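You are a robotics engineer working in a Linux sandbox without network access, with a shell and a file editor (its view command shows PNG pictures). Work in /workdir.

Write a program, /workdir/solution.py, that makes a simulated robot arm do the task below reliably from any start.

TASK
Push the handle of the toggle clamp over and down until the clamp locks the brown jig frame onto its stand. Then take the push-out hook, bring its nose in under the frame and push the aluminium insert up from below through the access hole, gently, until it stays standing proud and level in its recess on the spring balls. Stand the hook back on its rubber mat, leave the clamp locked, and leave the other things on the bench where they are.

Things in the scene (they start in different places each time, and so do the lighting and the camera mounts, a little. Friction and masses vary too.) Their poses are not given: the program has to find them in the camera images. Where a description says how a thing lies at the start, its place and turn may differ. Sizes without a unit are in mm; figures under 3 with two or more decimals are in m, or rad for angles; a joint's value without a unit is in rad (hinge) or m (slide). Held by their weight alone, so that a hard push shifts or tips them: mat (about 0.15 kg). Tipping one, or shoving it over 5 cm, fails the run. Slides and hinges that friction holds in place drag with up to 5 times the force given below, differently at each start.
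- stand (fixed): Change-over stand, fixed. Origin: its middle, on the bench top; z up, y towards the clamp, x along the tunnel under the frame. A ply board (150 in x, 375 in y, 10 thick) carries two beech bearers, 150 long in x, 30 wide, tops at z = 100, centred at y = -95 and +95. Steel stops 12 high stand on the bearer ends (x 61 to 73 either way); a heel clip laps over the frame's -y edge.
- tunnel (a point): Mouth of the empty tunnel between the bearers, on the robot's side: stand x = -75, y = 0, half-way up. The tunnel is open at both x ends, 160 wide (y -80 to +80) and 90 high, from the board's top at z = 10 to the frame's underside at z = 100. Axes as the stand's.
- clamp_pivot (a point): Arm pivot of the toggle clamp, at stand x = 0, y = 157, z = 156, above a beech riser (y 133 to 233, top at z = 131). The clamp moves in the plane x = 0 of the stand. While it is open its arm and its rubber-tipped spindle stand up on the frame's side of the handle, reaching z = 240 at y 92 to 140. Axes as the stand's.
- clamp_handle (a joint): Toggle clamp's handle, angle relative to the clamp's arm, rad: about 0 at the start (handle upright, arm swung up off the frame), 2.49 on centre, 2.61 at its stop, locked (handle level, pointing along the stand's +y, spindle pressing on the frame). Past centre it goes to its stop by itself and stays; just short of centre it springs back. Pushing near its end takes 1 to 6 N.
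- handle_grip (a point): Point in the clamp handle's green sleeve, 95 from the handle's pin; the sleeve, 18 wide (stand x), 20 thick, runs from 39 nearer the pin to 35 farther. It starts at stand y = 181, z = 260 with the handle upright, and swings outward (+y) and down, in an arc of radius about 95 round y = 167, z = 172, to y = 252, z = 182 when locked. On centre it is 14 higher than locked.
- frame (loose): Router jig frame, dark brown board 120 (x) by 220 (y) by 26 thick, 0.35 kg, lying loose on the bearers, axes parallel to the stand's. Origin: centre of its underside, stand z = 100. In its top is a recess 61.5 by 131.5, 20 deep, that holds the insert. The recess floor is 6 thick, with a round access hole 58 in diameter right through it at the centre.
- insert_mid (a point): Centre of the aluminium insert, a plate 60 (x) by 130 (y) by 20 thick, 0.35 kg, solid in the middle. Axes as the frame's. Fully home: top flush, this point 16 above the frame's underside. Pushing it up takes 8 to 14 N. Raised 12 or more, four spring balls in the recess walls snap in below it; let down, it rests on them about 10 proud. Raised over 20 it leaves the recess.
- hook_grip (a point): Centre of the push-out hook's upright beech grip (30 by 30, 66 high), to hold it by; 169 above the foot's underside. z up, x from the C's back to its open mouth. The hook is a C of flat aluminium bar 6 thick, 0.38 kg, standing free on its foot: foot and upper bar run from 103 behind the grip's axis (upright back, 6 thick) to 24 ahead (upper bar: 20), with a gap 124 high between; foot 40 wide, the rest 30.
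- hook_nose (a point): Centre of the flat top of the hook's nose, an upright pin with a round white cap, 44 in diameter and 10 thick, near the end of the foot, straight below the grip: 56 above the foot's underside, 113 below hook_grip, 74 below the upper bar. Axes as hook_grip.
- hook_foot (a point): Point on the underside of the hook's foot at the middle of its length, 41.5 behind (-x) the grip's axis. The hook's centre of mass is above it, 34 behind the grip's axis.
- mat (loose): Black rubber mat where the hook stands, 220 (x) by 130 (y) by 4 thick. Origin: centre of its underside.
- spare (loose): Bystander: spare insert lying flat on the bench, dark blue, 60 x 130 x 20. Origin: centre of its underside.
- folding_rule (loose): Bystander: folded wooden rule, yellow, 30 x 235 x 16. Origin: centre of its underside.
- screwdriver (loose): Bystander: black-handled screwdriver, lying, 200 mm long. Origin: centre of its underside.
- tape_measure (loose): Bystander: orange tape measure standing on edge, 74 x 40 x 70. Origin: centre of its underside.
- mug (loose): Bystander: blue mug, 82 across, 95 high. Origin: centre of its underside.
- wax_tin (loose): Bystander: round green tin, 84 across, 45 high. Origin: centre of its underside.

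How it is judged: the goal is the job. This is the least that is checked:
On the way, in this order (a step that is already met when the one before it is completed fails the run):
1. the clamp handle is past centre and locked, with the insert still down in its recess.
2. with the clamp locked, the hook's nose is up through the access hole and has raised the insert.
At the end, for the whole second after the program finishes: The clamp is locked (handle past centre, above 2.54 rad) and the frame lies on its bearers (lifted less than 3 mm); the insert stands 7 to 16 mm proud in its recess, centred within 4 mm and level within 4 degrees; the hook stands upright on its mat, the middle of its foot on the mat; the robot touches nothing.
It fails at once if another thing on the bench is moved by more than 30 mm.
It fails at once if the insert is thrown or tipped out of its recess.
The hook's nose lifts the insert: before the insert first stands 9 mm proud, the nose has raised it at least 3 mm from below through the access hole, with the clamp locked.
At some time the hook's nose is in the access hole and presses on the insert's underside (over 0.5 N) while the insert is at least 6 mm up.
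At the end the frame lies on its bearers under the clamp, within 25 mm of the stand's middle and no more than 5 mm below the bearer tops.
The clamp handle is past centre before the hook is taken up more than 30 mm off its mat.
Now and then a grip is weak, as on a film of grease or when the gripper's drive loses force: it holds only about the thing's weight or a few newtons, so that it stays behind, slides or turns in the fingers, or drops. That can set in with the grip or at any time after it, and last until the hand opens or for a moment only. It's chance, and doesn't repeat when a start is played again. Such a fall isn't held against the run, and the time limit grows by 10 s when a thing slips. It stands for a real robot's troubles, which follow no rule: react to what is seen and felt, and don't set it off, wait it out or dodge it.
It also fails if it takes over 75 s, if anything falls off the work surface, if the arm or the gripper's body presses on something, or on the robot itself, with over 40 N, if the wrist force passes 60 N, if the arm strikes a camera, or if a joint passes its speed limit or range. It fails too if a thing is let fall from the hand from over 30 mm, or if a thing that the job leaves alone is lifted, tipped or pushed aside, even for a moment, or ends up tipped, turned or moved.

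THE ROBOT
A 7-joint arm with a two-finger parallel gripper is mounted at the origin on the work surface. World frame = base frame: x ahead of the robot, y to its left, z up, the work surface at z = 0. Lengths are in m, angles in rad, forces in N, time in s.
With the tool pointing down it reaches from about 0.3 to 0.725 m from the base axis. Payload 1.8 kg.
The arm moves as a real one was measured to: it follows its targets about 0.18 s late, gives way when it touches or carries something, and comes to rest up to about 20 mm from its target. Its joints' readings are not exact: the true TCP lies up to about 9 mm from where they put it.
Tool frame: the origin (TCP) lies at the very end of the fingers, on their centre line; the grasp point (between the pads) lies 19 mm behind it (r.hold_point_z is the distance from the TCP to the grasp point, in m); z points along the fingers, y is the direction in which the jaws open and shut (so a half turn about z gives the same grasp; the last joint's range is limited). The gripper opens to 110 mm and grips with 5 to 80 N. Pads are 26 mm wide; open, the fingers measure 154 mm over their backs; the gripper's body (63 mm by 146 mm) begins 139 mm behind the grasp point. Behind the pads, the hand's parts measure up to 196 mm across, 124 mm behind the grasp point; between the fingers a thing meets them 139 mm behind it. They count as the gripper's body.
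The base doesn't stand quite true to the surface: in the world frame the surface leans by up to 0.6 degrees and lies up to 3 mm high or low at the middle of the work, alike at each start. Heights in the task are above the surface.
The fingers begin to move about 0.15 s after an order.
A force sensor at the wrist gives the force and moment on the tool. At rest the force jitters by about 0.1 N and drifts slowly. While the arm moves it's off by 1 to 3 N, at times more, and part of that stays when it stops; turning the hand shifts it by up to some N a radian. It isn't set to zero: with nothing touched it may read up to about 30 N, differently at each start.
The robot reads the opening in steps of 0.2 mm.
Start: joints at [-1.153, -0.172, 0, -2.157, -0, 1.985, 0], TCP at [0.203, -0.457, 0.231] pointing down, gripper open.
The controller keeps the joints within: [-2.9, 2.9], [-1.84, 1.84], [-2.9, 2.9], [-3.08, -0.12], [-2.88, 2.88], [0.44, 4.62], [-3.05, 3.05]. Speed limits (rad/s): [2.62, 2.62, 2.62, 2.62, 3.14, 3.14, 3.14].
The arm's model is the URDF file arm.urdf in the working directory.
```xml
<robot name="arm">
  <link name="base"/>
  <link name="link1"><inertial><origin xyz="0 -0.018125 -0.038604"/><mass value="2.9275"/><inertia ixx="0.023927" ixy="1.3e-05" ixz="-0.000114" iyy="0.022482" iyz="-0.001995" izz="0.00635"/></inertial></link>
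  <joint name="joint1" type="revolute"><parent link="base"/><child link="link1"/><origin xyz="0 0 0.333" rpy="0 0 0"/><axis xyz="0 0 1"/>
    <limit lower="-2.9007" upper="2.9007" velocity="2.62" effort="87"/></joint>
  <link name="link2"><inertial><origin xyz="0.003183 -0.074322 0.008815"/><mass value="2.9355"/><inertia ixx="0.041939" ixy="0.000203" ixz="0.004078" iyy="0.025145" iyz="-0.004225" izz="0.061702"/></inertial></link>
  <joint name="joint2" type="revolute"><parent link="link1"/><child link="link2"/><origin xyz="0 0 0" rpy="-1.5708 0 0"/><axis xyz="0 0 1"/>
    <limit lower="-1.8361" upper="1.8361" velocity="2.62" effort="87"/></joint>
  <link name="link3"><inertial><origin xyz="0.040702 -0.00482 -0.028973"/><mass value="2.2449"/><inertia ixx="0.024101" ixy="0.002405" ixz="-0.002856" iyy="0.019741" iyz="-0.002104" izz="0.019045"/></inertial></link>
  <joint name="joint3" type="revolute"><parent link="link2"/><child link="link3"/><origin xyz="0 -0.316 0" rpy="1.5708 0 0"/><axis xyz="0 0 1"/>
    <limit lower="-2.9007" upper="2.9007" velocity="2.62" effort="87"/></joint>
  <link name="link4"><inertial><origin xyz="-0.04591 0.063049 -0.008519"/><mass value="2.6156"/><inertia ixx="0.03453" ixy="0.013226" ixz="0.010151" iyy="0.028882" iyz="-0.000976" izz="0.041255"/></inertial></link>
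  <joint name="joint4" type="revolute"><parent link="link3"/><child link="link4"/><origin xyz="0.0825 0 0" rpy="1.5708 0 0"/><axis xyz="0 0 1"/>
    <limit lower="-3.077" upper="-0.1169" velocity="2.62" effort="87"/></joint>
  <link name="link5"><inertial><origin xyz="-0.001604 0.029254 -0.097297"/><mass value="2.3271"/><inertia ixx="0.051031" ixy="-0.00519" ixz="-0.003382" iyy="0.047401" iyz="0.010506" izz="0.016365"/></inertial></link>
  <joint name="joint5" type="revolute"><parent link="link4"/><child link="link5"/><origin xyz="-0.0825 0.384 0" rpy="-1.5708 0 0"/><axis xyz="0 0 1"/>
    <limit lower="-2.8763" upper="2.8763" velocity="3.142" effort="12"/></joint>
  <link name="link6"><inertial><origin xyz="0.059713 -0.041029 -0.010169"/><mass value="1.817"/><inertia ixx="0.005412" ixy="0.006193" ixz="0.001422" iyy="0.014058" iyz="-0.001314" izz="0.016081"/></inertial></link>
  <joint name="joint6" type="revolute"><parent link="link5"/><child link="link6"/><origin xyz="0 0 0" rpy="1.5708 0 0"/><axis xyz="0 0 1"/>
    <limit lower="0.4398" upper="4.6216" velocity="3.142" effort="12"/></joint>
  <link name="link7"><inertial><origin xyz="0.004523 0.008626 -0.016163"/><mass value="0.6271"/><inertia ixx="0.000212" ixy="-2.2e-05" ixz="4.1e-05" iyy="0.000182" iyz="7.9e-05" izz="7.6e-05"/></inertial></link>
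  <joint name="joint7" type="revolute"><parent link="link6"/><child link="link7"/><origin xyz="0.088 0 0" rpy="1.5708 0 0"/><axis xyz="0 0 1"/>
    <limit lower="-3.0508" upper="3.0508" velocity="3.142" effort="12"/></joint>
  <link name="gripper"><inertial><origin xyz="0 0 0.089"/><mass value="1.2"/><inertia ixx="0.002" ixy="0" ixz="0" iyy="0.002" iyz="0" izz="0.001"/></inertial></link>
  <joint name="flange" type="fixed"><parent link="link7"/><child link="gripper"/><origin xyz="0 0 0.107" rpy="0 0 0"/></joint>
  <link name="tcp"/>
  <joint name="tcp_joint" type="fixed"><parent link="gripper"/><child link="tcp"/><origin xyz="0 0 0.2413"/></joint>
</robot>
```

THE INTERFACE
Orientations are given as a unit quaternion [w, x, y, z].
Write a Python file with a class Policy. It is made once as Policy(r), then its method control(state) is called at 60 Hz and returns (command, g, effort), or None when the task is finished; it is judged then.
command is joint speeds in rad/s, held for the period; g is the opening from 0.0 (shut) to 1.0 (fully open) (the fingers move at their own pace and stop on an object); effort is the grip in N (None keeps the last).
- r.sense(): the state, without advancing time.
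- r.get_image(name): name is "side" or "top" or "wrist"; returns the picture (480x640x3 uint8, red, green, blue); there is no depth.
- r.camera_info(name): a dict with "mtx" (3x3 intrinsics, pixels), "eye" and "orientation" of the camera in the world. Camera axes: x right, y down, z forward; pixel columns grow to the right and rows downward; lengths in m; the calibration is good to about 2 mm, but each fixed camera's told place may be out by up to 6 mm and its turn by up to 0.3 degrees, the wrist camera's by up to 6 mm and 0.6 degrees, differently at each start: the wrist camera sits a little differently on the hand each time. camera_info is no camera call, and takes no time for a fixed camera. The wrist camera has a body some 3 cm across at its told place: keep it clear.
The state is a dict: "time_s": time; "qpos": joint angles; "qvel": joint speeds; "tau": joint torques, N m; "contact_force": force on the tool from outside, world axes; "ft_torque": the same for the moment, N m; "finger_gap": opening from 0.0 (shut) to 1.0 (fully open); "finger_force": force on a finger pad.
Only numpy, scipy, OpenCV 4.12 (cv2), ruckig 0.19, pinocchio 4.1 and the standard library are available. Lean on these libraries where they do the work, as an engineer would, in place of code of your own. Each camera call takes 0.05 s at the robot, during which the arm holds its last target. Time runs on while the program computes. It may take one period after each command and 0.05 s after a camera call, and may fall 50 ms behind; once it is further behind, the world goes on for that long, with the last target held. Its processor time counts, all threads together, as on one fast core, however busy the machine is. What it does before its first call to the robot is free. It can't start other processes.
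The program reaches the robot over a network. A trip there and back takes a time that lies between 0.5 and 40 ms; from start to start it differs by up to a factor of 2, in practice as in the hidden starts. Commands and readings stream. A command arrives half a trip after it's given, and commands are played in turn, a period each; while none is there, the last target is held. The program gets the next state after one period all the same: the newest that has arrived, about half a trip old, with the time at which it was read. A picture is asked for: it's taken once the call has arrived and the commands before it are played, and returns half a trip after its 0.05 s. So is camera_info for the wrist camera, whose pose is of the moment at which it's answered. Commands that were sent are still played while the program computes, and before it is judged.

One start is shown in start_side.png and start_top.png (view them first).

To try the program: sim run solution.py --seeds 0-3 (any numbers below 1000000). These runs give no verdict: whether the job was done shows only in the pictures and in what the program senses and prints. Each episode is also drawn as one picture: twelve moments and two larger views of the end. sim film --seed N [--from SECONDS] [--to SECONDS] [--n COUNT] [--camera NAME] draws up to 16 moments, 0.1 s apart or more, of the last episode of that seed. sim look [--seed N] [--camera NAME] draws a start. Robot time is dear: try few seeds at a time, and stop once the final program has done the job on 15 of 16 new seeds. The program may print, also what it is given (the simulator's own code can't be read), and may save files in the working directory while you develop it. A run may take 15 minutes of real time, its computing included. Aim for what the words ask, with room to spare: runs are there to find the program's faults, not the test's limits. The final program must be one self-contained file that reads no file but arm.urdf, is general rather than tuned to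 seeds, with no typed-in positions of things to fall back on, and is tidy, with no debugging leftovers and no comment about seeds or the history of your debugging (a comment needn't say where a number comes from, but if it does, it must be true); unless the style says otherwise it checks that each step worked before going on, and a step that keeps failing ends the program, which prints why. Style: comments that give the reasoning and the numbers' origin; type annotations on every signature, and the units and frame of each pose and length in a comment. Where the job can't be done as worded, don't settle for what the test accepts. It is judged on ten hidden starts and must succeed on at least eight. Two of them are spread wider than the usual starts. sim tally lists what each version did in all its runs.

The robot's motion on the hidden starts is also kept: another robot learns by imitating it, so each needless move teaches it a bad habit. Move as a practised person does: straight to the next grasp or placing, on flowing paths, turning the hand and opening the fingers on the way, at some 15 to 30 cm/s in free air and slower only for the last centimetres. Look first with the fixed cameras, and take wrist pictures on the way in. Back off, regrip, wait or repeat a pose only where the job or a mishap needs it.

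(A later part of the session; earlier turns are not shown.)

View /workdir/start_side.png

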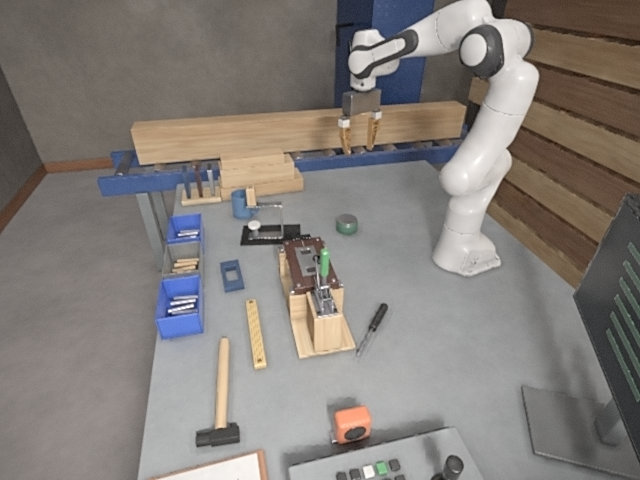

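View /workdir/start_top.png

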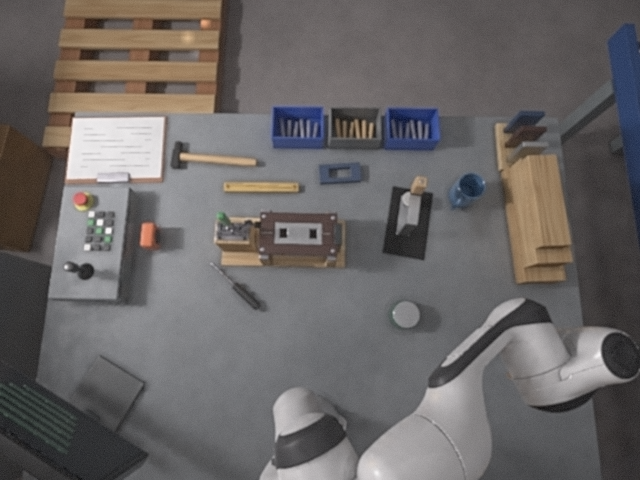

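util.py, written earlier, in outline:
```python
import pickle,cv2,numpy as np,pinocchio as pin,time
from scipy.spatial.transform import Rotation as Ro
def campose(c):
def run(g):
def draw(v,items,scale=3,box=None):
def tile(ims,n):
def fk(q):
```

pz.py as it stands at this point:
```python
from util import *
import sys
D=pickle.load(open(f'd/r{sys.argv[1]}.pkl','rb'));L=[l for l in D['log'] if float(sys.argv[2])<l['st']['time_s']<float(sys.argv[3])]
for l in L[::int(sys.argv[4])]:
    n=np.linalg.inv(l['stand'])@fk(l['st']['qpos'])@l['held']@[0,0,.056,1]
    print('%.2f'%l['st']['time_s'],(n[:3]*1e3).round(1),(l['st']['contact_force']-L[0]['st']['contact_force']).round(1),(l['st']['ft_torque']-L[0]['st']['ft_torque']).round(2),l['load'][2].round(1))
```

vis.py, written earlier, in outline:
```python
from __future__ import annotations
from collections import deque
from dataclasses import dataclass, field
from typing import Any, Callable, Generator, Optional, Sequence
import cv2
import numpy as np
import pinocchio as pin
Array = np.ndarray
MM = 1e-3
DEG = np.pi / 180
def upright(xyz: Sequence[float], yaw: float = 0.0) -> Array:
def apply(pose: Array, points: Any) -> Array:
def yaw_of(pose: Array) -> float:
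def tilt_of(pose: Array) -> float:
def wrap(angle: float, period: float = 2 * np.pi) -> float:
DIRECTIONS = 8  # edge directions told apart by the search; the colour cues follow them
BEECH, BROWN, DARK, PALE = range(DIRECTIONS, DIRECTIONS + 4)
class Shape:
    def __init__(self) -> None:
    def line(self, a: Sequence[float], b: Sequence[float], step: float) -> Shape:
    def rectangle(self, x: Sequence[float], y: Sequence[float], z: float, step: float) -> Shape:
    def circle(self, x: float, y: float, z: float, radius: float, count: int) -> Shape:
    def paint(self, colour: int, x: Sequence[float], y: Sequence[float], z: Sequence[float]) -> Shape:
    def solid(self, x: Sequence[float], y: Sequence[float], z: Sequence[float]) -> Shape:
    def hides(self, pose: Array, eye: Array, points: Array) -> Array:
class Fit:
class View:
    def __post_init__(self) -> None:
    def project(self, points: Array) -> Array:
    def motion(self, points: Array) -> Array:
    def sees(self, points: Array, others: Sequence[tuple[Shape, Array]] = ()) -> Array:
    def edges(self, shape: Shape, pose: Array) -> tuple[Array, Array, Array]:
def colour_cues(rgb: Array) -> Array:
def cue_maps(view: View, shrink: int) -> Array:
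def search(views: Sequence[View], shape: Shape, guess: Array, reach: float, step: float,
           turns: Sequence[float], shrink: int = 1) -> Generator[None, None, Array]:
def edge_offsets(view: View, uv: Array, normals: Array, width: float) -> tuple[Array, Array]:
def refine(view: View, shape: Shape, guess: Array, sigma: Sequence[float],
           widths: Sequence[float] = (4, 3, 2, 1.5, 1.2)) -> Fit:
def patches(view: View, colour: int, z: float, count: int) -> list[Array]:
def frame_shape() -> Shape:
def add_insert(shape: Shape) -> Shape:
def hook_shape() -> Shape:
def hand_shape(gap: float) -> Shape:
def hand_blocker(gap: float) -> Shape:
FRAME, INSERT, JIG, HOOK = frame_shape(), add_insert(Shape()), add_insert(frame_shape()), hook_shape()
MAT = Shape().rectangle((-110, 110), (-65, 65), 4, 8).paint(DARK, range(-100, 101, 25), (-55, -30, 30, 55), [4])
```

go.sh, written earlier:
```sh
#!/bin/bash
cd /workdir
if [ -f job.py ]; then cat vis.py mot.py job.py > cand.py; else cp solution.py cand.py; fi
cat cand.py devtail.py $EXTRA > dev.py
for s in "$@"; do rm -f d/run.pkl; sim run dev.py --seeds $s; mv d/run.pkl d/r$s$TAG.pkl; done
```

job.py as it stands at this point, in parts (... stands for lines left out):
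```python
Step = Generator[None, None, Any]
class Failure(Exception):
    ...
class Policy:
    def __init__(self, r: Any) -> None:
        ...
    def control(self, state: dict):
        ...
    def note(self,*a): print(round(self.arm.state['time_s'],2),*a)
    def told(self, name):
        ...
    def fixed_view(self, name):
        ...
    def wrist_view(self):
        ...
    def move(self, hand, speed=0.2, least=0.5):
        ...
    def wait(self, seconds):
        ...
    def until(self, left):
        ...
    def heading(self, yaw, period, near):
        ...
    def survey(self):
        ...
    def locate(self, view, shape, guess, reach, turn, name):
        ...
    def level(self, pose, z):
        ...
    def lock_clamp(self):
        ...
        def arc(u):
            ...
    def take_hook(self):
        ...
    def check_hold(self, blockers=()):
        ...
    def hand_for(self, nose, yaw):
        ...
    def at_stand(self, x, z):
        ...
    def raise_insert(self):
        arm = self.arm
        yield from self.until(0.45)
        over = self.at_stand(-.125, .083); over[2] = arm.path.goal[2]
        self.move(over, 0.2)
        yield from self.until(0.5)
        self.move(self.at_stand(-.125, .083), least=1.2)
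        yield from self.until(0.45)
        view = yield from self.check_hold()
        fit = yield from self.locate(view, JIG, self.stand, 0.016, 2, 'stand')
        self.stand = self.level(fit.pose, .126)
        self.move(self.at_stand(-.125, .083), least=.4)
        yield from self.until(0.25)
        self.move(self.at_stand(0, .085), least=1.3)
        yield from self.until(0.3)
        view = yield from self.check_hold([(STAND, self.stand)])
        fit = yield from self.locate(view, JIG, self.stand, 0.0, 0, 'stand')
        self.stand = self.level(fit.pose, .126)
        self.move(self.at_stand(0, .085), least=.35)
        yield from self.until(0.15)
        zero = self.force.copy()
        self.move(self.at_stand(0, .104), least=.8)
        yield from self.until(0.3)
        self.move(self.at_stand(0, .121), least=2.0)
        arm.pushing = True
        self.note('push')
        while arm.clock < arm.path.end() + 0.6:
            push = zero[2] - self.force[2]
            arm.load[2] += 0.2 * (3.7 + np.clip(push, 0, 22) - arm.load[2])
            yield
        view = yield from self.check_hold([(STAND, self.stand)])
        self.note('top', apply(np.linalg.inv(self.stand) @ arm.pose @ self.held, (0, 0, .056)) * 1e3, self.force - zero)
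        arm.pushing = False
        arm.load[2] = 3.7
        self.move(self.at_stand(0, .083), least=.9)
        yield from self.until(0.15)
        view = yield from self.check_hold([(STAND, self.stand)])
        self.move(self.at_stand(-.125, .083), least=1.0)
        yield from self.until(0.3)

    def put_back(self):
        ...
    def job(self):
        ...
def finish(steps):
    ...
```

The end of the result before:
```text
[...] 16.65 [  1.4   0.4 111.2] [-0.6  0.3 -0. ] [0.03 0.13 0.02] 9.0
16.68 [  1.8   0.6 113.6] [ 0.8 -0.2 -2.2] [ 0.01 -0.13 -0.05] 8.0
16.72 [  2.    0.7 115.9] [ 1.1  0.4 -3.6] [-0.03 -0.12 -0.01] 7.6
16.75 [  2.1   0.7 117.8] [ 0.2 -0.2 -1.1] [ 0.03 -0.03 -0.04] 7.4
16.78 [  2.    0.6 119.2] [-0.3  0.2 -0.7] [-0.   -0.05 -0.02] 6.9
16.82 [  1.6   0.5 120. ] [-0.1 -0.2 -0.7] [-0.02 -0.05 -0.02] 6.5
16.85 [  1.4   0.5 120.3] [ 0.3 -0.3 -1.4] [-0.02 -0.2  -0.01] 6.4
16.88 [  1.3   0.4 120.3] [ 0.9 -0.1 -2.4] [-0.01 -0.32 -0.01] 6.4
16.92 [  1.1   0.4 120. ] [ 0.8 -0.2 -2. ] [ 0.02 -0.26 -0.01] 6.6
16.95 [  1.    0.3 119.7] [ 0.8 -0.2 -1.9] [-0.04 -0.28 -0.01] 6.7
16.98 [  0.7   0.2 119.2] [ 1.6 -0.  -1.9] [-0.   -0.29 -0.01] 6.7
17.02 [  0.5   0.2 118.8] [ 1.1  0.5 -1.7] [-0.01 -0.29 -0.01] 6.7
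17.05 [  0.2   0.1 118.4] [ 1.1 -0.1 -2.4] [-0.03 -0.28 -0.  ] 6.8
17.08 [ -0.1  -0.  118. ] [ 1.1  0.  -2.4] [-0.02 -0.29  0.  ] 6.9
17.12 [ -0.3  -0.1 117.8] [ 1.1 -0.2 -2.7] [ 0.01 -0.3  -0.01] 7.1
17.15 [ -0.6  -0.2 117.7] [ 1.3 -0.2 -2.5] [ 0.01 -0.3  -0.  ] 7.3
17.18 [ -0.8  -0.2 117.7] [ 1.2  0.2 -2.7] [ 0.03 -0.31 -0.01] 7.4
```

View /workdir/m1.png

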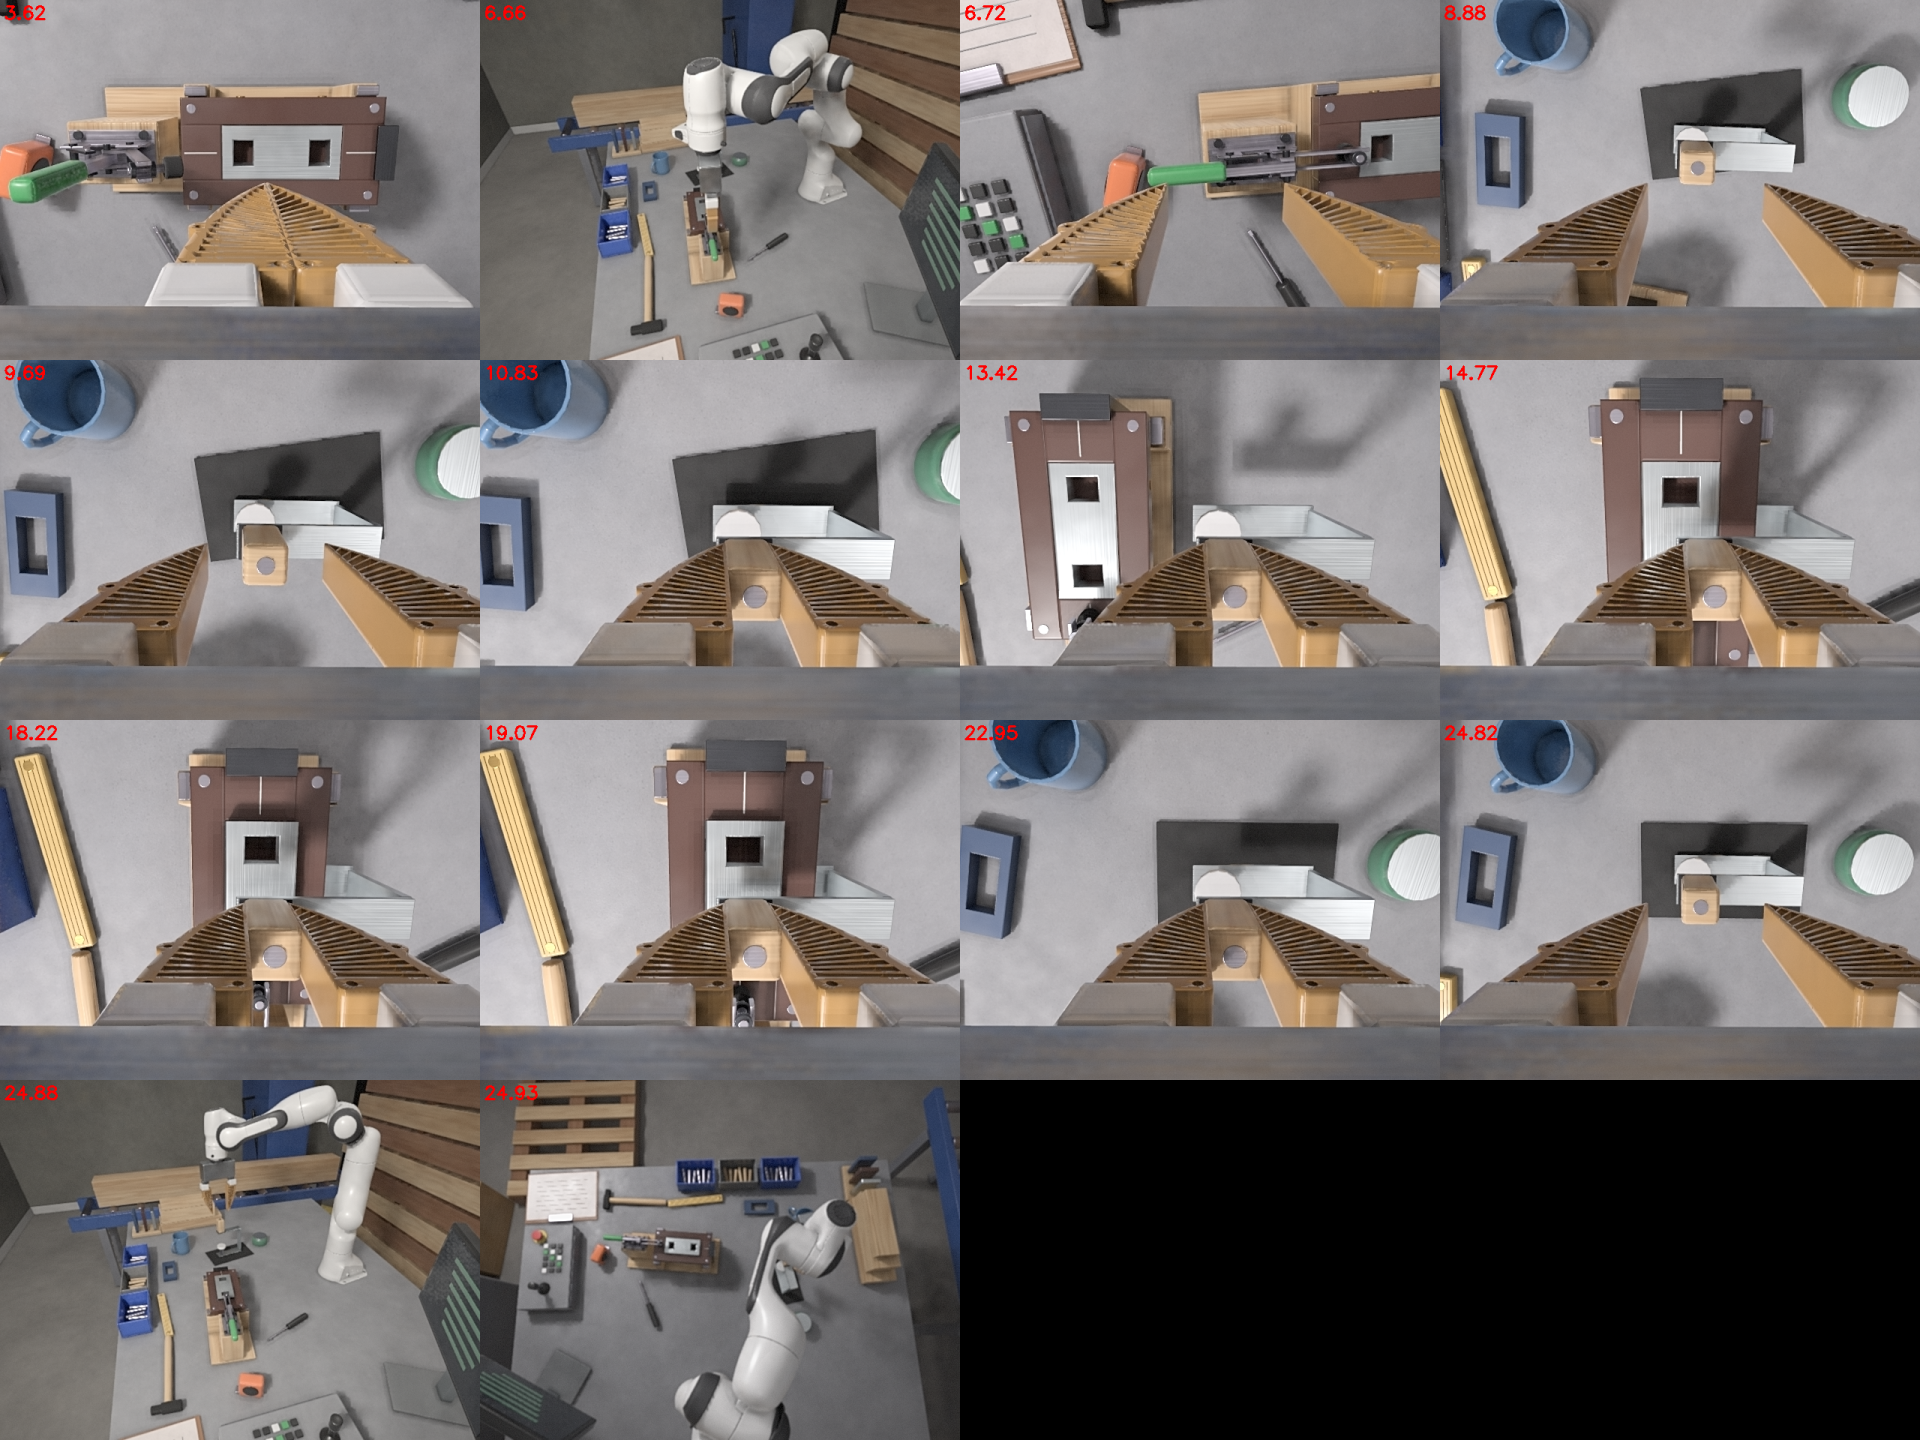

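```bash
cd /workdir; cat > a11.py <<'E'
from util import *
ns={'__name__':'__main__'};exec(open('vis.py').read()+open('mot.py').read(),ns);globals().update({k:v for k,v in ns.items() if k[0]!='_'})
a=Arm();m=a.model;d=m.createData()
for r in(.45,.55,.68):
    q=np.array([0,.3,0,-2,0,2.3,1.5])
    for _ in range(20): q=a.solve([r,0,.2,-1.5],q)
    J=a.jacobian(q,a.flange).copy();K=JOINT_SPRING+J.T@FLANGE_SPRING@J;Dm=JOINT_DAMPER+J.T@FLANGE_DAMPER@J;Jt=a.jacobian(q,a.tcp)[:3];Mm=pin.crba(m,d,q)
    print(r,q,[1/(Jt@np.linalg.solve(X,Jt.T))[2,2] for X in(K,Dm,Mm)],(Jt@np.linalg.solve(K,Jt.T))[:,2]*1e3)
# latency from cmd to tau in closed loop run
D=pickle.load(open('d/r5.pkl','rb'));L=D['log'][1:-1]
for l in L:
    if 18.2<l['st']['time_s']<18.55: print(l['st']['time_s'],l['cmd'][[1,3]],l['st']['tau'][[1,3]])
E
python3 a11.py
python3 - <<'E'
s=open('/workdir/job.py').read()
a=s.index("        fit = yield from self.locate(view, JIG, self.stand, 0.0, 0, 'stand')");b=s.index("        view = yield from self.check_hold([(STAND, self.stand)])\n        self.note('top'")
s=s[:a]+'''        fit = refine(view, JIG, self.stand, (.006,.006,.0007,.01,.01,.02), WIDE)
        self.stand = self.level(fit.pose, .126)
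        self.note('stand', self.stand[:3,3], fit.support)
        self.move(self.at_stand(0, .085), least=.35)
        yield from self.until(0.15)
        zero = self.force.copy()
        self.move(self.at_stand(0, .107), least=.9)
        yield from self.until(0.35)
        arm.pushing = True
        nose = lambda: apply(np.linalg.inv(self.stand) @ arm.pose @ self.held, (0, 0, .056))[2]
        speed = lambda: arm.jacobian(arm.state["qpos"], arm.tcp)[2] @ arm.state["qvel"]
        while zero[2] - self.force[2] < 3:
            if speed() < .015: arm.load[2] += 12 * PERIOD
            yield
        z0 = nose(); self.note('contact', z0)
        peak = 0
        while nose() - z0 + .11 * speed() < .0065 and zero[2] - self.force[2] > peak - 2.5:
            peak = max(peak, zero[2] - self.force[2])
            arm.load[2] += 12 * PERIOD * np.clip((.03 - speed()) / .02, 0, 1)
            yield
        self.note('cut', nose() - z0, speed(), peak)
        arm.load[2] = 3.7 + 3.4
        self.move(self.at_stand(0, z0 + .0145), least=.9)
        top = 0
        while arm.clock < arm.path.end() + 0.3:
            top = max(top, nose() - z0)
            yield
        self.note('max', top, nose() - z0)
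'''+s[b:]
open('/workdir/job.py','w').write(s)
E
./go.sh 1 2 3 | grep -v -E "in hand|held"
```

```text
0.45 [-0.     -0.3006  0.     -2.3694 -0.      2.0688  1.5   ] [np.float64(526.7361759299225), np.float64(58.08770951900349), np.float64(5.592755751871987)] [ 0.8709 -0.      1.8985]
0.55 [-0.     -0.0004  0.     -2.0422 -0.      2.0418  1.5   ] [np.float64(500.1265574734365), np.float64(53.79416425250035), np.float64(5.52253649314421)] [ 0.7443 -0.      1.9995]
0.68 [ 0.      0.4094  0.     -1.4795 -0.      1.8889  1.5   ] [np.float64(475.3790521393417), np.float64(49.645848254866785), np.float64(5.338435479564644)] [ 0.5743 -0.      2.1036]
18.2333 [0.0025 0.0015] [-40.2078  30.3321]
18.25 [0.0008 0.0007] [-40.2113  30.3359]
18.2667 [ 0.0005 -0.0001] [-40.2152  30.3369]
18.2833 [ 0.5865 -0.6364] [-40.2205  30.3314]
18.3 [ 0.0255 -0.2431] [-40.2213  30.3392]
18.3167 [ 0.0061 -0.2782] [-40.2241  30.3291]
18.3333 [ 0.0126 -0.2526] [-40.2128  30.3365]
18.35 [ 0.03   -0.2039] [-40.2115  30.3366]
18.3667 [ 0.0447 -0.162 ] [-40.2134  30.3436]
18.3833 [ 0.0511 -0.136 ] [-37.9928  28.4666]
18.4 [ 0.0527 -0.1222] [-37.5481  27.9772]
18.4167 [ 0.0506 -0.1173] [-37.4633  27.7501]
18.4333 [ 0.0478 -0.1164] [-37.3982  27.5628]
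18.45 [ 0.0446 -0.1187] [-37.3126  27.3524]
18.4667 [ 0.0421 -0.1216] [-37.3074  27.3253]
18.4833 [ 0.0395 -0.1247] [-37.3003  27.3017]
18.5 [ 0.0377 -0.1275] [-37.3292  27.321 ]
18.5167 [ 0.0364 -0.1294] [-37.3953  27.3581]
18.5333 [ 0.0349 -0.1308] [-37.4841  27.4081]
seed 1: ran (27.46 s, 0.44 s of it while the program computed)
  peaks (forces smoothed over 0.04 s; joint_speed as a share of its limit): {'wrist_N': 8.81, 'joint_speed': 0.52}
  printed:
    0.13 fingers [-0.0027 -0.0043 -0.0007] 0.9117647058823529
    3.4 stand [625.9 -57.2 127.8] 12.7 [-0.5  0.3] 0.94 250
    5.4 pushed 0.1953646760930091 [-0.4052 -0.2253  0.8252]
    8.84 hook [ 373.  -455.6   67.9] 158.8 [0.3 1.1] 0.91 177
    8.91 mat [ 412.4 -466.1  133.9] -1.6 [0. 0.] 0.92 65
    9.59 hook [ 373.2 -454.4   67.5] 158.8 [0.2 1. ] 0.9 172
    10.21 grip 60.26001791608451 27.758823529411767
    14.82 stand [627.6 -56.7 128.4] 13.1 [0.2 0.4] 0.91 172
    16.1 stand [ 0.6267 -0.0562  0.0024] 0.891156462585034
    17.5 contact 0.10610192317051258
    18.15 cut 0.00566289797557705 0.010944455757616942 5.238593898923346
    19.35 max 0.013717568898056962 0.013709876500562976
    19.48 top [ -2.0566  -0.6541 118.5765] [-0.178  -0.8454 -3.8565]
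    24.75 down 2.4633133345830505e-05 [1.7969 0.9046 5.0785]
seed 1 drawn, picture: /workdir/pics/film_30_1.png
1 run
seed 2: ran (26.09 s, 0.41 s of it while the program computed)
  peaks (forces smoothed over 0.04 s; joint_speed as a share of its limit): {'wrist_N': 8.61, 'joint_speed': 0.54}
  printed:
    0.12 fingers [-0.0057  0.0012  0.0009] 0.8431372549019608
    2.77 stand [ 518.  -132.9  132.4] -12.3 [-0.1  0.4] 0.86 230
    4.82 pushed 0.19578633920963093 [ 0.5858  0.8841 -0.4273]
    7.96 hook [ 412.4 -466.    66.6] 164.2 [0.5 1.2] 0.88 174
    8.03 mat [ 443.7 -493.2  132.6] 4.1 [0.  0.1] 1.0 77
    8.71 hook [ 413.  -465.    65.4] 164.4 [0.5 1.2] 0.88 169
    9.32 grip 59.962043013465234 27.758823529411767
    13.46 stand [ 517.8 -134.2  128.6] -11.9 [0.1 0.1] 0.95 181
    14.74 stand [ 0.5185 -0.1328  0.0027] 0.84
    16.18 contact 0.10641137675407988
    16.88 cut 0.005530860216695216 0.013493325940206904 5.2039914472934505
    18.07 max 0.013265643862499371 0.013250413214307144
    18.21 top [ -1.6182   0.8079 120.5617] [ 0.2671  0.0955 -3.7395]
    23.43 down 0.001893136736719675 [1.9519 0.8894 6.3243]
seed 2 drawn, picture: /workdir/pics/film_31_2.png
1 run
seed 3: stopped at 85.00 s: out of time (85.0 s, 0.4 s of it while the program computed)
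  peaks (forces smoothed over 0.04 s; joint_speed as a share of its limit): {'wrist_N': 5.5, 'joint_speed': 0.34}
  printed:
    0.13 fingers [ 0.0003 -0.0001 -0.002 ] 0.9803921568627451
    3.52 stand [601.    4.7 130.2] 1.9 [-0.2  0.1] 0.92 238
    5.49 pushed 0.19535455624634082 [ 0.1165  0.3023 -1.2722]
    8.53 hook [ 551.2 -314.5   65.8] 25.0 [0.3 0.9] 0.84 173
    8.6 mat [ 496.4 -351.6  132.1] 15.1 [0.2 0.2] 1.0 72
    9.28 hook [ 551.4 -313.4   65.1] 25.2 [0.3 1. ] 0.74 146
    9.9 grip 59.991887409928495 27.758823529411767
    12.73 stand [603.7   7.1 128.2] 2.2 [-0.2 -0.2] 0.98 244
    14.02 stand [0.6033 0.008  0.0021] 0.9240506329113924
seed 3 drawn, picture: /workdir/pics/film_32_3.png
1 run
mv: cannot stat 'd/run.pkl': No such file or directory
```

```bash
cd /workdir; sim film --seed 3 --from 13.5 --to 19.5 --n 16 --camera wrist; python3 pz.py 1 17.2 19.2 3; python3 pz.py 2 16.0 17.8 3
```

```text
picture: /workdir/pics/part_0_3.png
17.22 [  1.3  -0.5 105.2] [0. 0. 0.] [0. 0. 0.] 4.9
17.27 [  1.4  -0.5 105.4] [ 0.1 -0.4 -0.1] [-0.01 -0.02 -0.  ] 5.5
17.32 [  1.5  -0.6 105.8] [ 0.5 -0.4 -0.3] [-0.01 -0.07 -0.01] 6.1
17.37 [  1.5  -0.6 106.1] [ 0.4 -0.3 -3.4] [-0.07 -0.15 -0.  ] 6.7
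17.42 [  1.5  -0.6 106.1] [ 0.4 -0.3 -2.8] [-0.1  -0.15 -0.  ] 7.3
17.47 [  1.5  -0.6 106.1] [ 0.6 -0.2 -2.7] [-0.05 -0.18 -0.01] 7.9
17.52 [  1.5  -0.6 106.1] [ 0.7 -0.2 -3.3] [-0.08 -0.19 -0.01] 8.5
17.57 [  1.5  -0.6 106.2] [ 0.6 -0.2 -3.9] [-0.12 -0.2  -0.01] 9.1
17.62 [  1.5  -0.6 106.2] [ 0.5 -0.1 -4.5] [-0.12 -0.21 -0.01] 9.7
17.67 [  1.5  -0.6 106.3] [ 0.4 -0.2 -4.6] [-0.12 -0.15 -0.  ] 10.3
17.72 [  1.6  -0.6 106.5] [ 0.4  0.2 -4.8] [-0.1  -0.05 -0.  ] 10.9
17.77 [  1.6  -0.6 106.8] [-0.1 -0.  -4.9] [-0.1  -0.05  0.01] 11.5
17.82 [  1.7  -0.6 107.3] [ 0.2  0.1 -5.2] [-0.11 -0.01 -0.  ] 12.1
17.87 [  1.7  -0.6 108. ] [ 0.7  0.  -4.6] [-0.12  0.    0.  ] 12.5
17.92 [  1.7  -0.7 108.9] [ 0.4  0.  -4.8] [-0.12  0.06 -0.01] 12.9
17.97 [  1.8  -0.7 109.8] [ 0.2  0.  -5.3] [0.03 0.06 0.01] 13.2
18.02 [  2.   -0.8 110.6] [-0.4 -0.  -5. ] [0.04 0.13 0.  ] 13.6
18.07 [  2.1  -0.9 111.2] [-0.1  0.2 -4.1] [ 0.12  0.2  -0.  ] 14.2
18.12 [  2.3  -0.8 111.5] [-0.3 -0.  -3.5] [ 0.21  0.29 -0.01] 14.8
18.17 [  2.5  -0.8 112. ] [-0.5 -0.1 -2. ] [ 0.14  0.17 -0.  ] 7.1
18.22 [  3.1  -1.  113. ] [-0.1 -0.2 -3.3] [ 0.23  0.3  -0.  ] 7.1
18.27 [  3.2  -1.  113.6] [ 0.5 -0.4 -0.1] [ 0.06  0.04 -0.01] 7.1
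18.32 [  3.   -0.9 113.5] [ 1.  -0.3 -0.9] [ 0.   -0.13  0.  ] 7.1
18.37 [  2.1  -0.7 113.3] [ 0.8 -0.6 -0.4] [ 0.02 -0.12  0.  ] 7.1
18.42 [  1.   -0.3 113. ] [ 0.7 -0.7 -0.6] [ 0.04 -0.14 -0.01] 7.1
18.47 [ -0.3   0.1 112.8] [ 0.2 -0.5 -0.7] [ 0.02 -0.1   0.  ] 7.1
18.52 [ -1.4   0.5 113. ] [ 0.5 -0.  -2.5] [ 0.1  -0.27  0.01] 7.1
18.57 [ -2.2   0.7 113.2] [ 0.4 -0.6 -3.3] [ 0.07 -0.31  0.02] 7.1
18.62 [ -2.8   0.9 113.5] [ 1.  -0.2 -4.1] [ 0.04 -0.35  0.01] 7.1
18.67 [ -3.2   1.  113.8] [ 1.1 -0.7 -3.9] [ 0.02 -0.29  0.01] 7.1
18.72 [ -3.4   1.1 114.4] [ 0.8 -0.9 -3.4] [ 0.05 -0.26 -0.01] 7.1
18.77 [ -3.3   1.  115.4] [ 0.3  0.1 -2.8] [ 0.08 -0.15  0.  ] 7.1
18.82 [ -3.2   1.  116.7] [ 0.1 -1.  -2.8] [-0.2  -0.07  0.02] 7.1
18.87 [ -2.8   0.8 118. ] [-0.  -0.5 -1.8] [-0.14  0.03 -0.01] 7.1
18.92 [ -2.    0.5 119.1] [-0.2 -0.8 -2.6] [-0.07  0.11  0.01] 7.1
18.97 [ -1.5   0.2 119.7] [ 0.5 -0.6 -3.3] [-0.02 -0.14  0.  ] 7.1
19.02 [ -1.4   0.1 119.8] [ 0.1 -0.6 -3.6] [ 0.03 -0.02  0.  ] 7.1
19.07 [ -1.4   0.1 119.8] [ 0.2 -0.7 -3.9] [-0.02 -0.05 -0.  ] 7.1
19.12 [ -1.4   0.1 119.8] [ 0.2 -0.7 -3.8] [-0.01 -0.05  0.01] 7.1
19.17 [ -1.4   0.1 119.8] [ 0.2 -0.8 -3.7] [-0.01 -0.05 -0.  ] 7.1
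16.01 [  1.   -0.1 106.4] [0. 0. 0.] [0. 0. 0.] 7.1
16.06 [  1.   -0.1 106.4] [0.  0.1 0.2] [ 0.   -0.01 -0.01] 7.7
16.11 [  1.   -0.1 106.4] [-0.1  0.   0.2] [ 0.01 -0.02 -0.01] 8.3
16.16 [  1.   -0.1 106.4] [-0.1  0.1 -0.4] [ 0.01 -0.03 -0.  ] 8.9
16.21 [  1.   -0.1 106.4] [ 0.1  0.1 -1. ] [-0.   -0.02  0.  ] 9.5
16.26 [  1.1  -0.1 106.5] [ 0.1  0.1 -1.6] [-0.02 -0.02 -0.01] 10.1
16.31 [  1.1  -0.1 106.5] [-0.   0.2 -1.4] [-0.02  0.03 -0.  ] 10.7
16.36 [  1.1  -0.1 106.7] [-0.1  0.1 -1.6] [ 0.01  0.13 -0.01] 11.3
16.41 [  1.2  -0.1 107. ] [-0.1 -0.  -1.9] [ 0.01  0.16 -0.  ] 11.9
16.46 [  1.3  -0.1 107.4] [-0.3 -0.  -2.2] [0.01 0.19 0.  ] 12.5
16.51 [  1.3  -0.1 108. ] [-0.1 -0.2 -1.9] [ 0.02  0.22 -0.01] 13.0
16.56 [  1.4  -0.1 108.7] [-0.4 -0.4 -2. ] [0.03 0.27 0.01] 13.5
16.61 [  1.5  -0.1 109.5] [-0.8  0.3 -1.8] [0.04 0.34 0.01] 14.0
16.66 [  1.7  -0.1 110.2] [-0.6  0.3 -2.6] [0.27 0.33 0.01] 14.4
16.71 [  2.1  -0.1 110.7] [-1.2  0.  -2.2] [0.24 0.46 0.01] 15.0
16.76 [  2.4  -0.2 111.1] [-1.3 -0.2 -1.9] [ 0.26  0.46 -0.02] 15.6
16.81 [  2.7  -0.2 111.3] [-0.9 -0.2 -2.1] [ 0.25  0.42 -0.01] 16.2
16.86 [  3.1  -0.2 111.7] [-0.9 -0.  -1.4] [ 0.35  0.37 -0.01] 16.8
16.91 [  3.9  -0.1 112.7] [-0.4 -0.8  2.1] [ 0.16  0.27 -0.01] 7.1
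16.96 [  5.1  -0.1 114.2] [0.  0.  0.4] [0.01 0.23 0.01] 7.1
17.01 [  5.5  -0.1 114.8] [ 0.  -0.4  3.5] [0.01 0.24 0.01] 7.1
17.06 [  5.2  -0.2 114.7] [ 0.7 -0.1  2.4] [0.01 0.01 0.  ] 7.1
17.11 [  3.9  -0.2 114.4] [0.3 0.4 2.8] [ 0.06  0.06 -0.01] 7.1
17.16 [  2.2  -0.2 114. ] [-1.1 -0.2  3. ] [ 0.09  0.09 -0.  ] 7.1
17.21 [  0.2  -0.1 113.6] [-0.7  0.3  2. ] [ 0.09  0.1  -0.02] 7.1
17.26 [ -1.4  -0.1 113.5] [-0.   0.2  2.1] [ 0.11  0.11 -0.01] 7.1
17.31 [ -2.5  -0.  114. ] [-0.1  0.1  2.4] [ 0.12  0.15 -0.01] 7.1
17.36 [ -2.8  -0.  115.1] [-0.4  0.8  1.1] [ 0.09  0.13 -0.  ] 7.1
17.41 [ -2.5  -0.  116.4] [-0.8  0.5  2.3] [0.12 0.29 0.  ] 7.1
17.46 [ -1.3  -0.1 117.5] [-0.  -0.1 -0.5] [0.02 0.06 0.01] 7.1
17.51 [ -0.6  -0.1 118.1] [-0.  -0.2 -0.3] [0.05 0.17 0.01] 7.1
17.56 [ -0.4  -0.1 118.3] [-0.2  0.1  0.1] [0.07 0.23 0.01] 7.1
17.61 [ -0.4  -0.1 118.3] [-0.2 -0.  -0.3] [0.06 0.15 0.  ] 7.1
17.66 [ -0.4  -0.1 118.3] [-0.3 -0.1 -0.3] [0.06 0.16 0.01] 7.1
17.71 [ -0.4  -0.1 118.3] [-0.1 -0.2 -0.3] [0.07 0.16 0.01] 7.1
17.76 [ -0.5  -0.1 118.3] [ 0.1 -0.2 -0.5] [ 0.02  0.04 -0.01] 7.1
```

View /workdir/pics/part_0_3.png

View /workdir/pics/film_32_3.png

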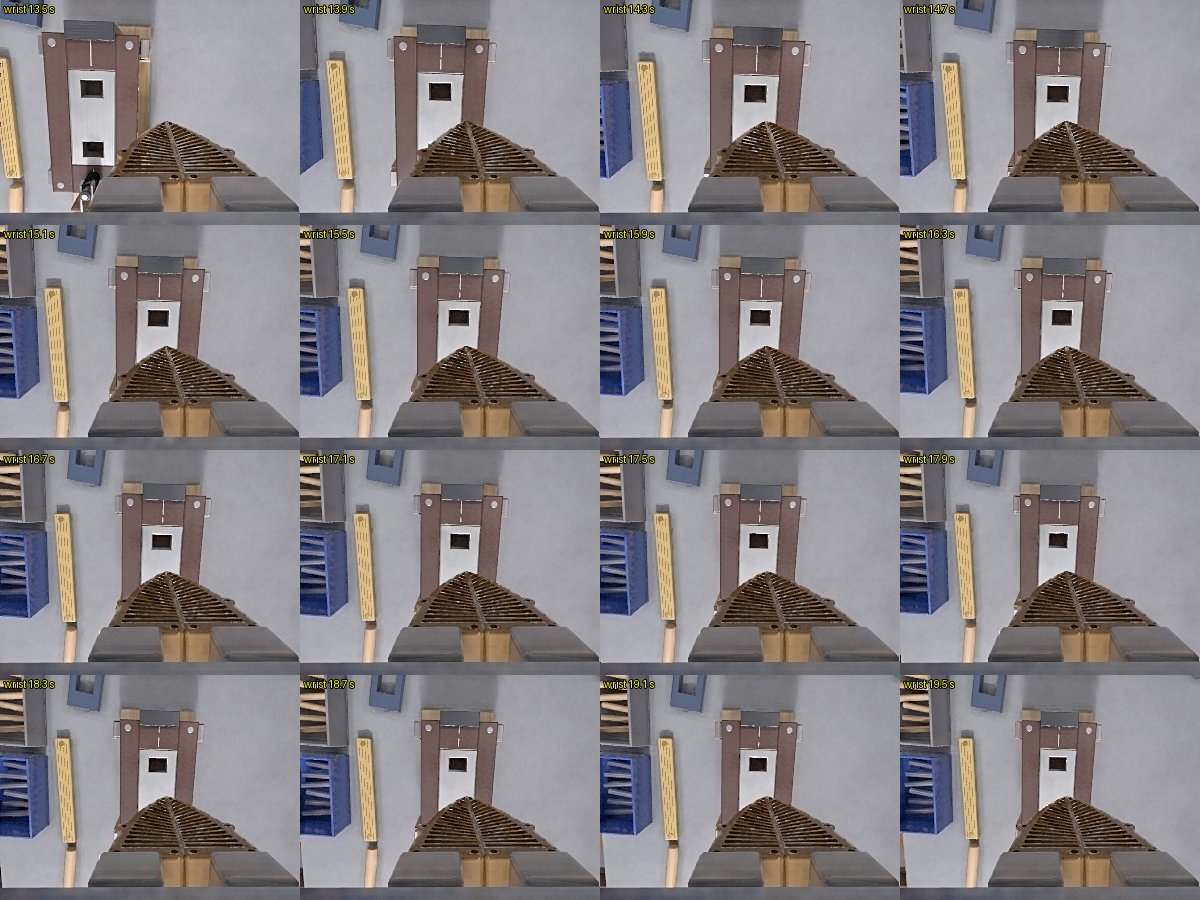

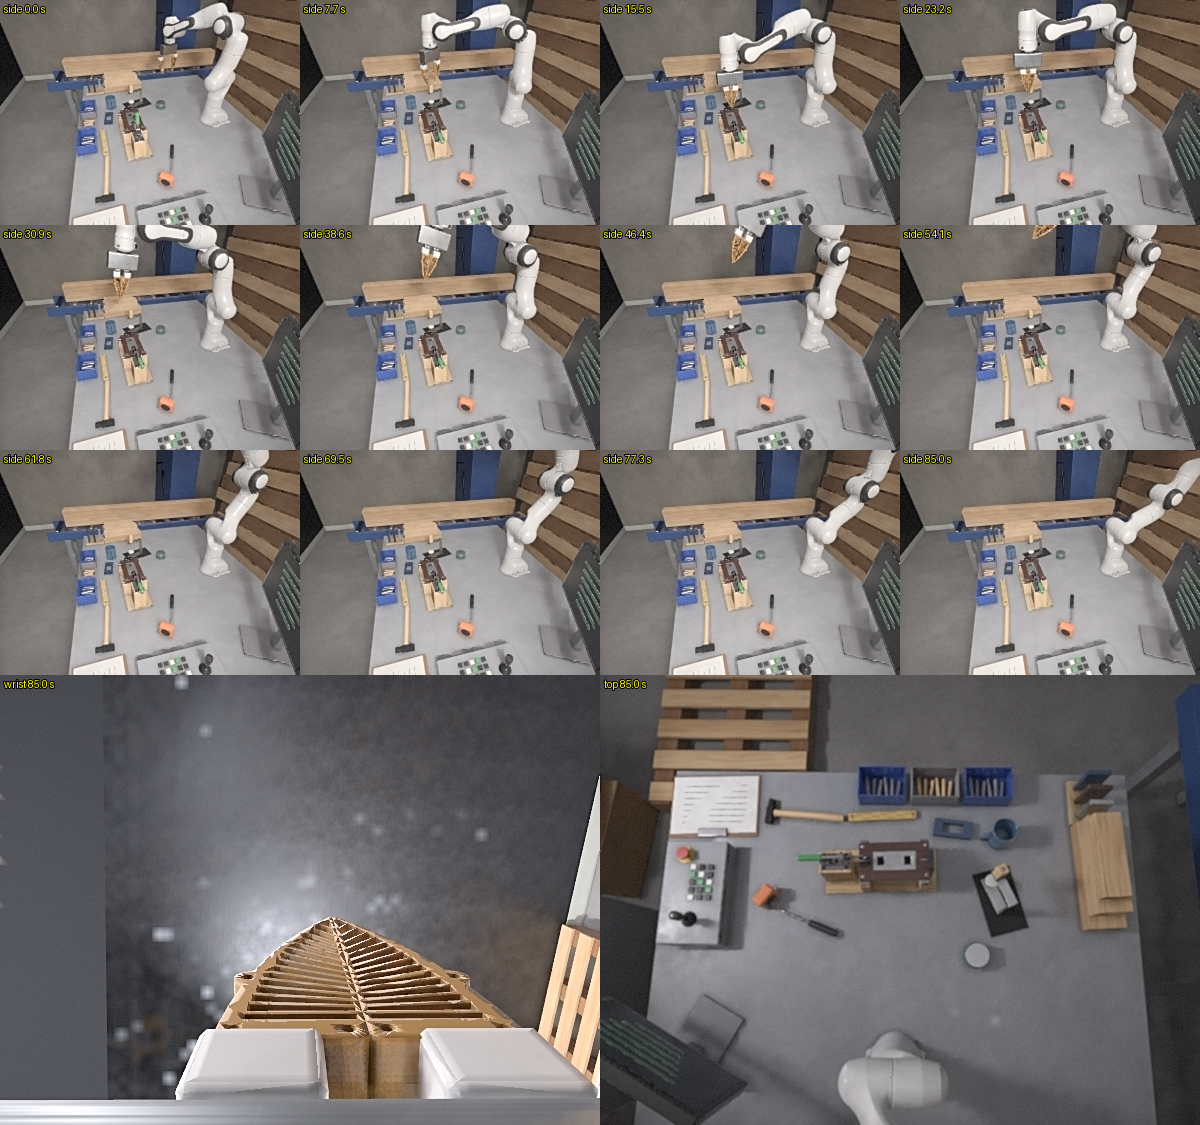

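```bash
cd /workdir; cat > a12.py <<'E'
from util import *; from vis import *
WIDE=(6,4,3,2,1.5,1.2,1.2)
def green(rgb,uv):
    r,g,b=cv2.split(rgb.astype(np.float32));m=np.clip(((g-np.maximum(r,b))/(r+g+b+1)-.06)/.06,0,1)
    v,u=np.indices(m.shape);m*=np.hypot(u-uv[0],v-uv[1])<30
    return np.array([(m*u).sum(),(m*v).sum()])/m.sum(),m.sum()
ims=[]
for sd in(5,1,2):
    D=pickle.load(open(f'd/r{sd}.pkl','rb'));P=D['pics']
    S=P[3]['stand'];out=[]
    for p,pt in((P[1],(0,.181,.258)),(P[3],(0,.25,.182))):
        v=View(p['rgb'],p['K'],p['pose']);w=apply(S,[pt]);uv=v.project(w)[0];c,n=green(v.smooth,uv);out.append(c-uv);m=v.motion(w)[0][:,2]
        print(c-uv,n,m*.014);u0,v0=uv.astype(int);ims.append(cv2.resize(p['rgb'][v0-40:v0+40,u0-40:u0+40,::-1],None,fx=4,fy=4))
    print('lift',(out[1]-out[0])@m/(m@m))
    for p in P[7:]:
        if p['n']!='wrist' or 'held' not in p: continue
        H=p['tool']@p['held'];n=apply(np.linalg.inv(p['stand']),apply(H,[0,0,.056]))
        if abs(n[1])>.05: continue
        v=View(p['rgb'],p['K'],p['pose'],[(hand_blocker(28),p['tool']),(HOOK,H)])
        g=run(search([v],FRAME,p['stand'],.016,.002,[-2*DEG,0,2*DEG],2))
        j=refine(v,JIG,g,(.012,.012,.008,.015,.015,.05),WIDE);f=refine(v,FRAME,g,(.012,.012,.008,.015,.015,.05),WIDE)
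        fits=[refine(v,INSERT,f.pose@upright((0,0,h)),(.0005,.0005,.005,.002,.002,.005),(2,1.5,1.2)) for h in(0,.005,.01,.015)]
        print(sd,round(p['t'],1),(n*1e3).round(),'jig',apply(j.pose,[0,0,.126])*1e3,'frame',apply(f.pose,[0,0,.126])*1e3,round(f.support,2),f.count,[(round(float((np.linalg.inv(f.pose)@k.pose)[2,3]*1e3),1),round(k.support,2)) for k in fits])
cv2.imwrite('m0.png',tile(ims,4))
E
python3 a12.py
```

View /workdir/m0.png

```text
[4.6199 1.8614] 127.116295 [-0.1727 -4.7047]
[5.3391 2.1867] 162.7245 [-0.1317 -4.3293]
lift -0.0011214172866218096
5 13.4 [-125.   -1.  135.] jig [556.9965 108.5945 128.7508] frame [557.2339 108.93   129.1871] 0.93 81 [(-1.2, 1.0), (3.7, 0.6), (4.5, 0.5), (13.2, 0.22)]
5 14.8 [-18.   0.  86.] jig [555.8779 108.5621 131.2553] frame [555.9482 108.3998 131.4456] 0.77 57 [(-2.0, 0.99), (-0.9, 0.99), (11.2, 0.68), (13.8, 0.71)]
5 18.2 [ -1.  -0. 120.] jig [555.4897 107.7907 131.0267] frame [555.6464 107.731  131.2937] 0.78 58 [(-2.3, 0.74), (2.4, 0.56), (14.3, 0.95), (15.8, 0.96)]
5 19.1 [-0. -0. 91.] jig [555.2081 108.0105 131.0134] frame [555.2985 108.2391 131.1726] 0.79 56 [(-1.3, 0.54), (8.0, 1.0), (9.9, 0.87), (13.2, 0.69)]
[2.4453 1.8174] 90.589935 [-0.2152 -4.5052]
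[2.8044 2.7999] 104.418594 [-0.1191 -4.2345]
lift -0.0032788537553709754
1 14.7 [-124.   -1.  137.] jig [627.6225 -56.7011 128.374 ] frame [627.9755 -56.1871 127.7735] 0.88 65 [(-0.6, 0.86), (4.0, 0.68), (9.8, 0.41), (13.4, 0.49)]
1 16.0 [-18.   0.  86.] jig [626.462  -56.3024 129.9212] frame [625.3901 -55.8662 125.7954] 0.77 59 [(-1.1, 0.83), (7.5, 0.93), (8.3, 0.93), (17.1, 0.83)]
1 19.4 [ -1.   0. 120.] jig [627.5088 -58.0637 128.4923] frame [626.358  -56.1469 121.6584] 0.8 64 [(1.1, 0.53), (8.2, 0.82), (9.5, 0.85), (12.0, 0.8)]
1 20.3 [-0.  0. 89.] jig [626.4084 -56.6213 131.7671] frame [626.0482 -55.4948 122.5336] 0.79 59 [(1.6, 0.6), (3.0, 0.5), (14.0, 0.93), (15.6, 0.99)]
[1.5508 3.8017] 71.33081 [-0.051  -4.3126]
[1.7419 4.607 ] 60.813362 [-0.0577 -4.09  ]
lift -0.0027650369365074083
2 13.3 [-126.   -1.  135.] jig [ 517.8156 -134.2228  128.6002] frame [ 515.7613 -133.5465  132.7275] 0.81 59 [(-0.8, 0.79), (3.6, 0.75), (8.3, 0.34), (13.7, 0.25)]
2 14.7 [-17.  -0.  86.] jig [ 518.2336 -132.6909  130.61  ] frame [ 518.2471 -132.8034  131.4656] 0.76 57 [(-2.2, 1.0), (4.9, 0.81), (6.1, 0.89), (13.3, 0.53)]
2 18.1 [ -2.  -0. 120.] jig [ 517.1603 -133.3385  131.719 ] frame [ 517.2285 -133.4817  131.7133] 0.8 64 [(6.1, 0.88), (7.7, 0.9), (9.0, 0.9), (10.3, 0.9)]
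2 19.0 [-1.  0. 89.] jig [ 517.0172 -132.8271  131.145 ] frame [ 517.0171 -132.8036  130.9167] 0.79 59 [(3.1, 0.69), (5.0, 0.8), (6.6, 0.72), (15.7, 0.52)]
```

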